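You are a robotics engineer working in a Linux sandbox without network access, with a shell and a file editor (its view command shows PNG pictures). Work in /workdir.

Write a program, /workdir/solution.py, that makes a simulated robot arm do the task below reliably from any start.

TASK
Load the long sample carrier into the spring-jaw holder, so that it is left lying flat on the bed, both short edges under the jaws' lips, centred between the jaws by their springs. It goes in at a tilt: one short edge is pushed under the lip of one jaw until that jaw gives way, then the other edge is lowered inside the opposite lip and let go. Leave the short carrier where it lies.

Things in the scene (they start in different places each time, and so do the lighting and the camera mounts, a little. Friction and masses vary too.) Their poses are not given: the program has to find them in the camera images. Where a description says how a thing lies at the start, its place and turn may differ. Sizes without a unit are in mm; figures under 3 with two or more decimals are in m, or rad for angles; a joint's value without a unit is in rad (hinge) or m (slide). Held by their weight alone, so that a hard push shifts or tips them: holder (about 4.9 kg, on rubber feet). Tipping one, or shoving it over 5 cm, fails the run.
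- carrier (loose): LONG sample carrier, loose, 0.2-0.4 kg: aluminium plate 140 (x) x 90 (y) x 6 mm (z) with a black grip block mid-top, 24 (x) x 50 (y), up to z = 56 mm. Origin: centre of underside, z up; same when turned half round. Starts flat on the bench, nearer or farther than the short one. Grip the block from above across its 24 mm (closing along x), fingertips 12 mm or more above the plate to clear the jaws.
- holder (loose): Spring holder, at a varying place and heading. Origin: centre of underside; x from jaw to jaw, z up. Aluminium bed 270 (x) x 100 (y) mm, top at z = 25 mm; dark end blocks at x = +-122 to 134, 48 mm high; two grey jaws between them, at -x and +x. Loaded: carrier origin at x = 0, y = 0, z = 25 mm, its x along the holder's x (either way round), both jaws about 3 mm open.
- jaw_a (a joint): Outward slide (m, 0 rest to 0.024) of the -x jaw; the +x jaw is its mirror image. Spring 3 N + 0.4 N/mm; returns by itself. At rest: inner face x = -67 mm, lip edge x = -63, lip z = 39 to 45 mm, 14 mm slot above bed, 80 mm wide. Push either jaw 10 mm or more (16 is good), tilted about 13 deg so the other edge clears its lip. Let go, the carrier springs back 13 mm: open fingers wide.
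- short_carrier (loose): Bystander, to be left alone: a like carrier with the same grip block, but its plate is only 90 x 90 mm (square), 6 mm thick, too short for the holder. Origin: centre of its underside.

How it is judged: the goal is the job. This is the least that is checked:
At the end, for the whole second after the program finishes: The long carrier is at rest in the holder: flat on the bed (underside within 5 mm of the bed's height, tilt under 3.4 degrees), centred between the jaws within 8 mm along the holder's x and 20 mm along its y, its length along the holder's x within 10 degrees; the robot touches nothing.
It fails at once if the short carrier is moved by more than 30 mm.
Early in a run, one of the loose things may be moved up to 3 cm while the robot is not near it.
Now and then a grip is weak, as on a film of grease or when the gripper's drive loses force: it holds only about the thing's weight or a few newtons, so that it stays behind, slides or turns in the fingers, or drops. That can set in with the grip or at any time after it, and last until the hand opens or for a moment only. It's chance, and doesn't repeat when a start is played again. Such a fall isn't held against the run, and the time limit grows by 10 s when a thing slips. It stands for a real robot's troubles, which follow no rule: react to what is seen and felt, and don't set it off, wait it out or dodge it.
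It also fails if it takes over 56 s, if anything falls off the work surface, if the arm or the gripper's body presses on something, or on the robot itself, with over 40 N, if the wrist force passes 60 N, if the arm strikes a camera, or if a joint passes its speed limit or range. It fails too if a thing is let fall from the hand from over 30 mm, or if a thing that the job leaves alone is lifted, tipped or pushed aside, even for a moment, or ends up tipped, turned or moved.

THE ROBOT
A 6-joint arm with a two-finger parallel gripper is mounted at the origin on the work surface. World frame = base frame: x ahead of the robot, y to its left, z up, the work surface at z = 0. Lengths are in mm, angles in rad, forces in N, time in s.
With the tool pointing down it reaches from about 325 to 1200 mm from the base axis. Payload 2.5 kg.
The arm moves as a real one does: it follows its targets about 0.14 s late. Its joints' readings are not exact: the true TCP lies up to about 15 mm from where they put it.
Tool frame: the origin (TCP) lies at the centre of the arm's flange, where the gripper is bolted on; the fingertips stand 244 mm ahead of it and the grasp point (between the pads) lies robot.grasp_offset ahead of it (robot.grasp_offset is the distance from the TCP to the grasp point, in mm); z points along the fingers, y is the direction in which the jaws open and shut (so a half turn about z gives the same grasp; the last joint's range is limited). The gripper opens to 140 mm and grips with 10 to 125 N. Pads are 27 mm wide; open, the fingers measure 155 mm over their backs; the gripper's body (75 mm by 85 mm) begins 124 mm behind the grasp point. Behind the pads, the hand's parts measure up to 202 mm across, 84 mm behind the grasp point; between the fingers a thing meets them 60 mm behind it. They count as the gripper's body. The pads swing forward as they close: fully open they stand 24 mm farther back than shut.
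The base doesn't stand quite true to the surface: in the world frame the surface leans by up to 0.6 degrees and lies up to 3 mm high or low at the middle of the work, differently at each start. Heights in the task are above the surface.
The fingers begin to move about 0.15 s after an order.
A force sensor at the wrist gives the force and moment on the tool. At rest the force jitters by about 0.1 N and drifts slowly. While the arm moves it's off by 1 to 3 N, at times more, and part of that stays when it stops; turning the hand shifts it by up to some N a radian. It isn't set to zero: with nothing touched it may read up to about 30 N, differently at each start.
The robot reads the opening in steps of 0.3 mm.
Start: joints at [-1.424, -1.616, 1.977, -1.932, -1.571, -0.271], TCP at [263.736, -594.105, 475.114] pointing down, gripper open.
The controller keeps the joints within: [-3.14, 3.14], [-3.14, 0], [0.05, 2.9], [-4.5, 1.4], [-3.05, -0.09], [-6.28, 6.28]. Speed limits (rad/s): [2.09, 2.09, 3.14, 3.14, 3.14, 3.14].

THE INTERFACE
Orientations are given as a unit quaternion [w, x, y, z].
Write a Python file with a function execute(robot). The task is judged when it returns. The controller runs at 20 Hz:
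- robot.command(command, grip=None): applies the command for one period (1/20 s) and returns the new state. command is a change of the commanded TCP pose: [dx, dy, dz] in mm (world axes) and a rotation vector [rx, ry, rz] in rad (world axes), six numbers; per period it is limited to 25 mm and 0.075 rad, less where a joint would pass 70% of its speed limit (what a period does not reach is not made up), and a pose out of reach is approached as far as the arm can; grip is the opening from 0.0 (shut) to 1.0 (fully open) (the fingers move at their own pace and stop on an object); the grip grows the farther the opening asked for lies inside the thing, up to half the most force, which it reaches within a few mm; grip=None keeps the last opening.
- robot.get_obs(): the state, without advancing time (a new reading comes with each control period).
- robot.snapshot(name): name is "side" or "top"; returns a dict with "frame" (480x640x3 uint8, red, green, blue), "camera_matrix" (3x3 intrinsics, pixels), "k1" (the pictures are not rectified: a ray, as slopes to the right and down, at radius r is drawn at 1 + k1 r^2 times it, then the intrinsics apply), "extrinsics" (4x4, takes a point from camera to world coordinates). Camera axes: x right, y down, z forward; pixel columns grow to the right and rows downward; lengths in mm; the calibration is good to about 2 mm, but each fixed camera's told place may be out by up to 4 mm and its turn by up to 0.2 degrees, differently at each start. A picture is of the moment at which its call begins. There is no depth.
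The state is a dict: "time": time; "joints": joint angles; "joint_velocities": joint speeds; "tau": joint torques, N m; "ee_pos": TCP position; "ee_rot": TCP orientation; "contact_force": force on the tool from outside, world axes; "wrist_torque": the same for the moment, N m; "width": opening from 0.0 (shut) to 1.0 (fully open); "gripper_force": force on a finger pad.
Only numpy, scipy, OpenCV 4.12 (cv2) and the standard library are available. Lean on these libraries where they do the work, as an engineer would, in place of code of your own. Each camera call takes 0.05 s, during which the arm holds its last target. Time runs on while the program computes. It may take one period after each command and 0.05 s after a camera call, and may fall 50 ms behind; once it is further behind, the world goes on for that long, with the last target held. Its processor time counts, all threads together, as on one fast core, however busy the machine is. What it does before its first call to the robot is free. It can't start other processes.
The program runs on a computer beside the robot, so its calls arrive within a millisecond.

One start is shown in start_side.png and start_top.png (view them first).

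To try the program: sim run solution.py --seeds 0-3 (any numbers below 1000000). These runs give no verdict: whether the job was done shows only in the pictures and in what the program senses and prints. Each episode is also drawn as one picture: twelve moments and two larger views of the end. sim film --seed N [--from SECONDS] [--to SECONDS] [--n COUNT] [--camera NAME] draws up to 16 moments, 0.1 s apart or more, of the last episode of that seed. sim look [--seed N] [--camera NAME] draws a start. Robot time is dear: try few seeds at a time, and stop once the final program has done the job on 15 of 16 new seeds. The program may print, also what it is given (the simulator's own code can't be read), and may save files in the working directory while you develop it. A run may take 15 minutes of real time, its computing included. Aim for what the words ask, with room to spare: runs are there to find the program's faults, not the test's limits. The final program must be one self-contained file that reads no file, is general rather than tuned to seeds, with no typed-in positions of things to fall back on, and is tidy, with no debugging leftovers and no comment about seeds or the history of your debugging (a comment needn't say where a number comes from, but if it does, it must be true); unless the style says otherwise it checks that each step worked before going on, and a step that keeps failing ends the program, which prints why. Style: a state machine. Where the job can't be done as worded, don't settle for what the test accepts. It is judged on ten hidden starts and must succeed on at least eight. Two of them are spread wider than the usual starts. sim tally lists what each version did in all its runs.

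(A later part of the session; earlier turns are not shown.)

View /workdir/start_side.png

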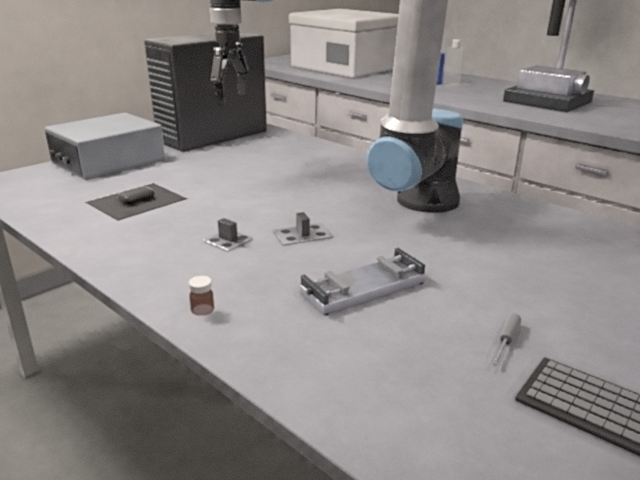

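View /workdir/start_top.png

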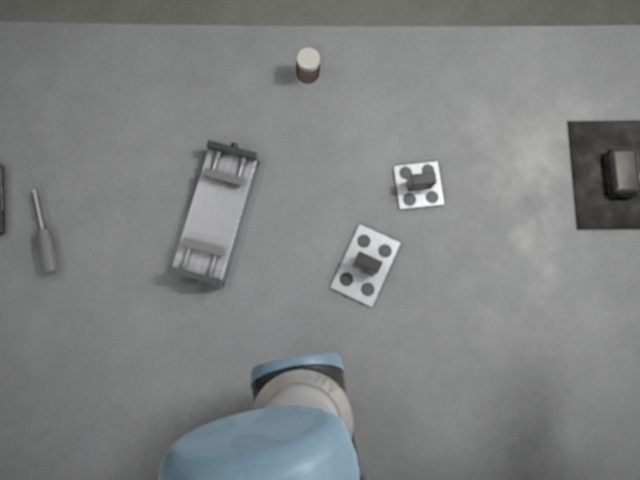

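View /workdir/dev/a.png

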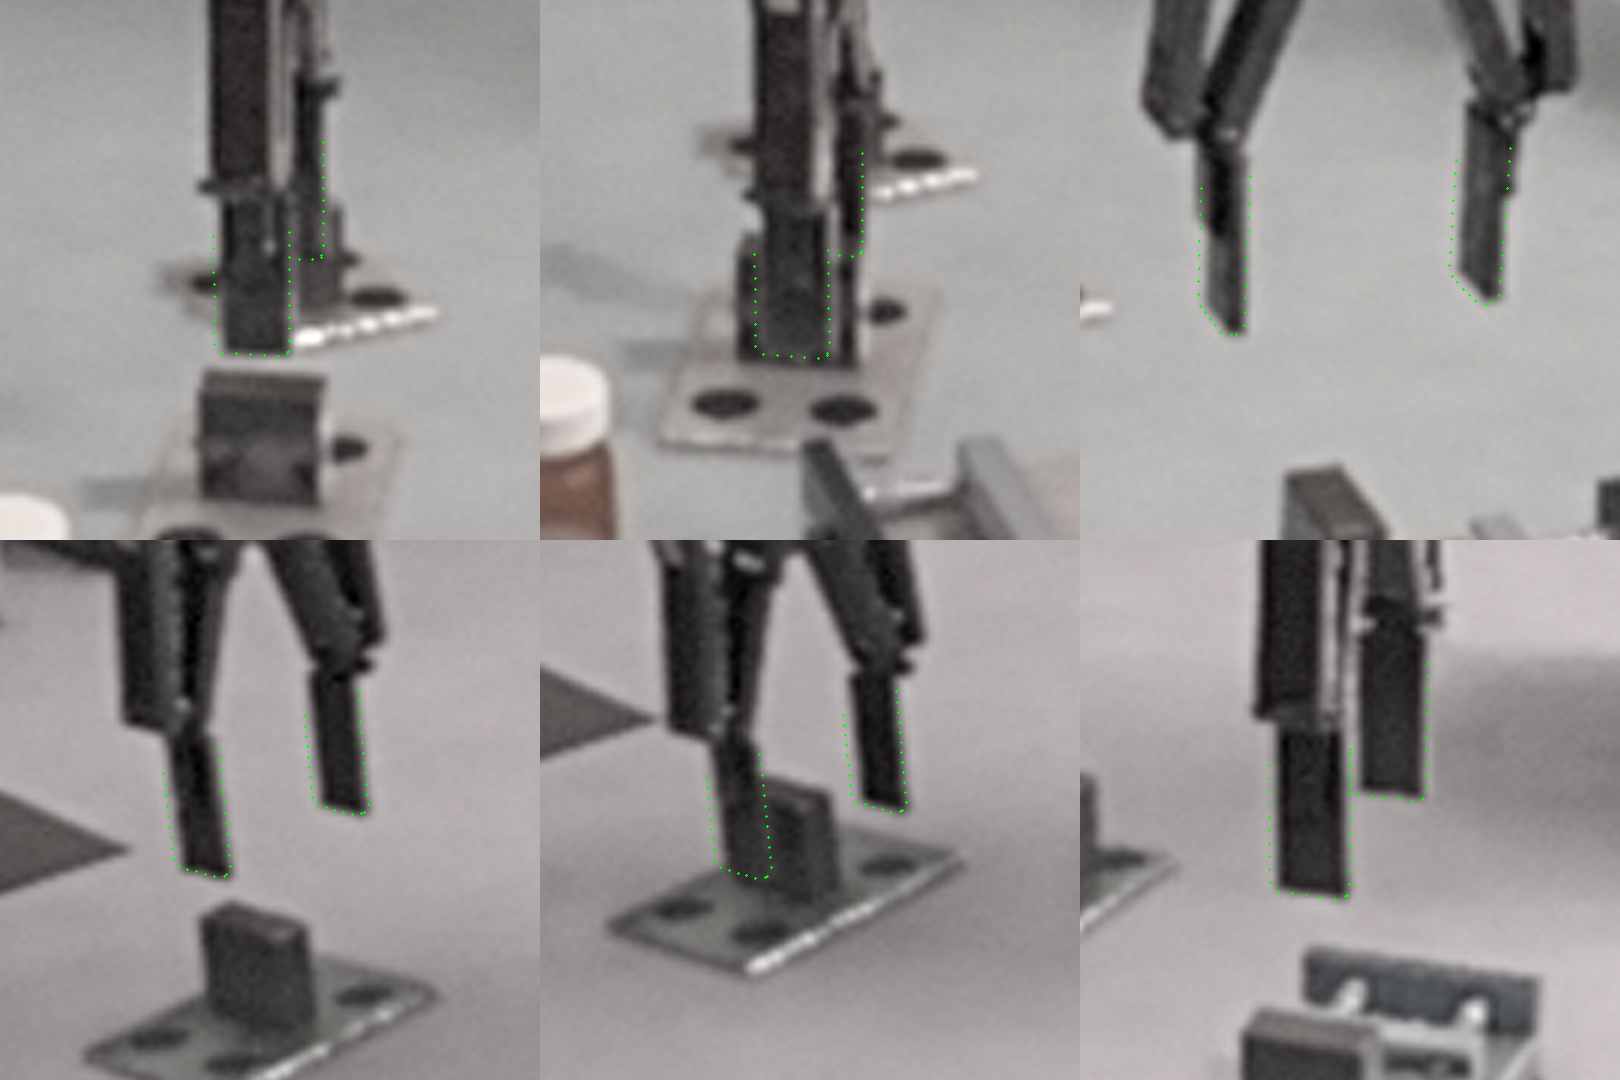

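```bash
cd /workdir; cat solution.py dev/rec.py > dev/t.py; sim run dev/t.py --seeds 2-5
```

```text
seed 2: ran (14.5 s, 0.5 s of it while the program computed)
  peaks (forces smoothed over 0.04 s; joint_speed as a share of its limit): {'wrist_N': 17.5, 'joint_speed': 0.39}
  printed:
    5.5 s, calibrate: the hand met an unexpected resistance
    9.3 s, calibrate: the hand met an unexpected resistance
    13.2 s, calibrate: the hand met an unexpected resistance
    Giving up: calibrate failed 3 times (the hand met an unexpected resistance).
    |find_things 0.0 s0.98 s0.89 s0.68 C[592.7 -58.5] -8 H[459.7 252.5] -22 |approach 0.6 track s0.99 [-1.9 -1.7] 0.0 |calibrate 3.2 |withdraw 5.5 |approach 6.4 track s0.98 [ 0.9 -0.1] 0.0 |calibrate 7.0 |withdraw 9.3 |approach 10.2 track s0.97 [ 0.7 -0.5] 0.0 |calibrate 10.9
    /workdir/dev/log_15553772993.pkl
seed 3: ran (14.05 s, 0.6 s of it while the program computed)
  peaks (forces smoothed over 0.04 s; joint_speed as a share of its limit): {'wrist_N': 14.32, 'joint_speed': 0.41}
  printed:
    5.0 s, calibrate: the hand met an unexpected resistance
    8.9 s, calibrate: the hand met an unexpected resistance
    12.8 s, calibrate: the hand met an unexpected resistance
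    Giving up: calibrate failed 3 times (the hand met an unexpected resistance).
    |find_things 0.0 s0.93 s0.94 s0.73 C[ 619.7 -310.2] -13 H[611.7  80.8] 4 |approach 0.7 track s0.86 [-1.3 -1.8] 0.0 |calibrate 2.8 |withdraw 5.0 |approach 6.0 track s0.86 [ 0.4 -0.4] 0.0 |calibrate 6.6 |withdraw 8.9 |approach 9.8 track s0.87 [ 0.5 -0.5] 0.0 |calibrate 10.4
    /workdir/dev/log_15554430061.pkl
seed 4: ran (13.51 s, 0.51 s of it while the program computed)
  peaks (forces smoothed over 0.04 s; joint_speed as a share of its limit): {'wrist_N': 15.19, 'joint_speed': 0.38}
  printed:
    5.1 s, calibrate: the hand met an unexpected resistance
    8.7 s, calibrate: the hand met an unexpected resistance
    12.2 s, calibrate: the hand met an unexpected resistance
    Giving up: calibrate failed 3 times (the hand met an unexpected resistance).
    |find_things 0.0 s0.90 s0.92 s0.73 C[ 651.2 -174. ] -11 H[700.7 143.7] -22 |approach 0.6 track s0.93 [0.8 1.1] 0.0 |calibrate 3.1 |withdraw 5.1 |approach 6.0 track s0.92 [ 0.7 -0.3] 0.0 |calibrate 6.6 |withdraw 8.7 |approach 9.6 track s0.92 [ 0.5 -0.2] 0.0 |calibrate 10.2
    /workdir/dev/log_15554458460.pkl
seed 5: ran (14.64 s, 0.49 s of it while the program computed)
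  peaks (forces smoothed over 0.04 s; joint_speed as a share of its limit): {'wrist_N': 18.48, 'joint_speed': 0.42}
  printed:
    5.3 s, calibrate: the hand met an unexpected resistance
    9.3 s, calibrate: the hand met an unexpected resistance
    13.3 s, calibrate: the hand met an unexpected resistance
    Giving up: calibrate failed 3 times (the hand met an unexpected resistance).
    |find_things 0.0 s1.00 s0.84 s0.62 C[483.7 -96.1] -17 H[627.9  90.3] -12 |approach 0.6 track s0.90 [ 0.4 -0.3] 0.0 |calibrate 2.9 |withdraw 5.3 |approach 6.2 track s0.91 [ 0.8 -0.5] 0.0 |calibrate 6.9 |withdraw 9.3 |approach 10.2 track s0.92 [ 0.6 -0.5] 0.0 |calibrate 10.9
    /workdir/dev/log_15554135926.pkl
seed 2 drawn, picture: /workdir/pics/film_34_2.png
seed 3 drawn, picture: /workdir/pics/film_34_3.png
seed 4 drawn, picture: /workdir/pics/film_34_4.png
seed 5 drawn, picture: /workdir/pics/film_34_5.png
4 run
```

```bash
cd /workdir; python3 - <<'E'
s=open('solution.py').read()
def rep(a,b):
    global s
    assert s.count(a)==1,a
    s=s.replace(a,b)
rep('''    def touch_down(self, depth, speed=16.0, threshold=3.5):
        """Lower the hand until it meets something, and stop there. Returns the hand's pose."""''','''    def touch_down(self, depth, back_off, speed=16.0, threshold=3.5):
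        """Lower the hand until it meets something, then back off. Returns its pose at the contact."""''')
rep('''                self.step(pose(0.5 * Z) @ contact)
''','''                self.step(pose(back_off * Z) @ contact)
                self.settle()
''')
rep("arm.touch_down(45)","arm.touch_down(45, back_off=5)")
rep("        arm.move(pose(15 * Z) @ arm.target)\n","")
rep("arm.touch_down(26)","arm.touch_down(26, back_off=SLOT_GAP)")
rep("        arm.move(self.hand_for(ENTRY_X, self.slot_z))\n","")
rep("""        contact = arm.touch_down(SLOT_GAP + 6, speed=8, threshold=2.5)
        arm.move(pose(Z) @ contact)
""","""        arm.touch_down(SLOT_GAP + 6, back_off=1, speed=8, threshold=2.5)
""")
rep("touch_down(SLIP_ROOM + 35, speed","touch_down(SLIP_ROOM + 35, back_off=0.5, speed")
rep("""        self.arm.settle()
        self.arm.carrying = False""","""        self.arm.carrying = False
        self.arm.settle()""")
open('solution.py','w').write(s)
E
cat solution.py dev/rec.py > dev/t.py; sim run dev/t.py --seeds 2-3
```

```text
seed 2: ran (24.15 s, 1.15 s of it while the program computed)
  peaks (forces smoothed over 0.04 s; joint_speed as a share of its limit): {'wrist_N': 15.45, 'joint_speed': 0.55}
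  printed:
    22.4 s: the carrier is loaded.
    |find_things 0.0 s0.98 s0.89 s0.68 C[592.7 -58.5] -8 H[459.7 252.5] -22 |approach 0.7 track s0.98 [-1.9 -1.6] 0.0 |calibrate 3.3 err s0.83 [-4.4  0.5 -7.2] |grasp 5.8 |lift 7.0 hold s0.90 [ 0.9 -0.7 -2.1] [ 0.7 -0.1 -0. ] track s0.82 [ 6.7 20.9] 0.1 |carry 8.4 hold s0.87 [ 3.8 -4.   3.2] [-0.2  0.1  0.1] track s0.87 [-1.1 -1.9] 0.2 |find_bed 10.4 bed 26.5 |push_jaw 12.5 jaw 66.2 F9.4 |lower 14.9 |ease_back 16.8 |release 17.4 |withdraw 18.1 |inspect 19.1 s0.73 s0.88 REL [ 0.2 -7.6 28.7] [ 2.3 -1.1 -0.6]
    /workdir/dev/log_15590602088.pkl
seed 3: ran (23.13 s, 0.93 s of it while the program computed)
  peaks (forces smoothed over 0.04 s; joint_speed as a share of its limit): {'wrist_N': 12.29, 'joint_speed': 0.42}
  printed:
    21.4 s: the carrier is loaded.
    |find_things 0.0 s0.93 s0.94 s0.73 C[ 619.7 -310.2] -13 H[611.7  80.8] 4 |approach 0.7 track s0.86 [-1.3 -1.8] 0.0 |calibrate 2.7 err s0.86 [-7.1 -1.9 -7.1] |grasp 5.2 |lift 6.3 hold s0.78 [ 0.8 -0.4 -0.9] [-0.3  0.1  0. ] track s0.92 [-0.4 -1.3] -0.3 |carry 7.7 hold s0.92 [-2.3 -6.6 -1.6] [-0.9 -0.1  0.2] track s0.89 [-0.1 -0.9] 0.3 |find_bed 9.8 bed 25.7 |push_jaw 11.9 jaw 66.9 F9.1 |lower 14.3 |ease_back 16.2 |release 16.8 |withdraw 17.5 |inspect 18.4 s0.71 s0.96 REL [ 0.4 -4.7 28. ] [ 0.8 -1.2  0.2]
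    /workdir/dev/log_15589630307.pkl
seed 2 drawn, picture: /workdir/pics/film_36_2.png
seed 3 drawn, picture: /workdir/pics/film_36_3.png
2 run
```

View /workdir/pics/film_36_2.png

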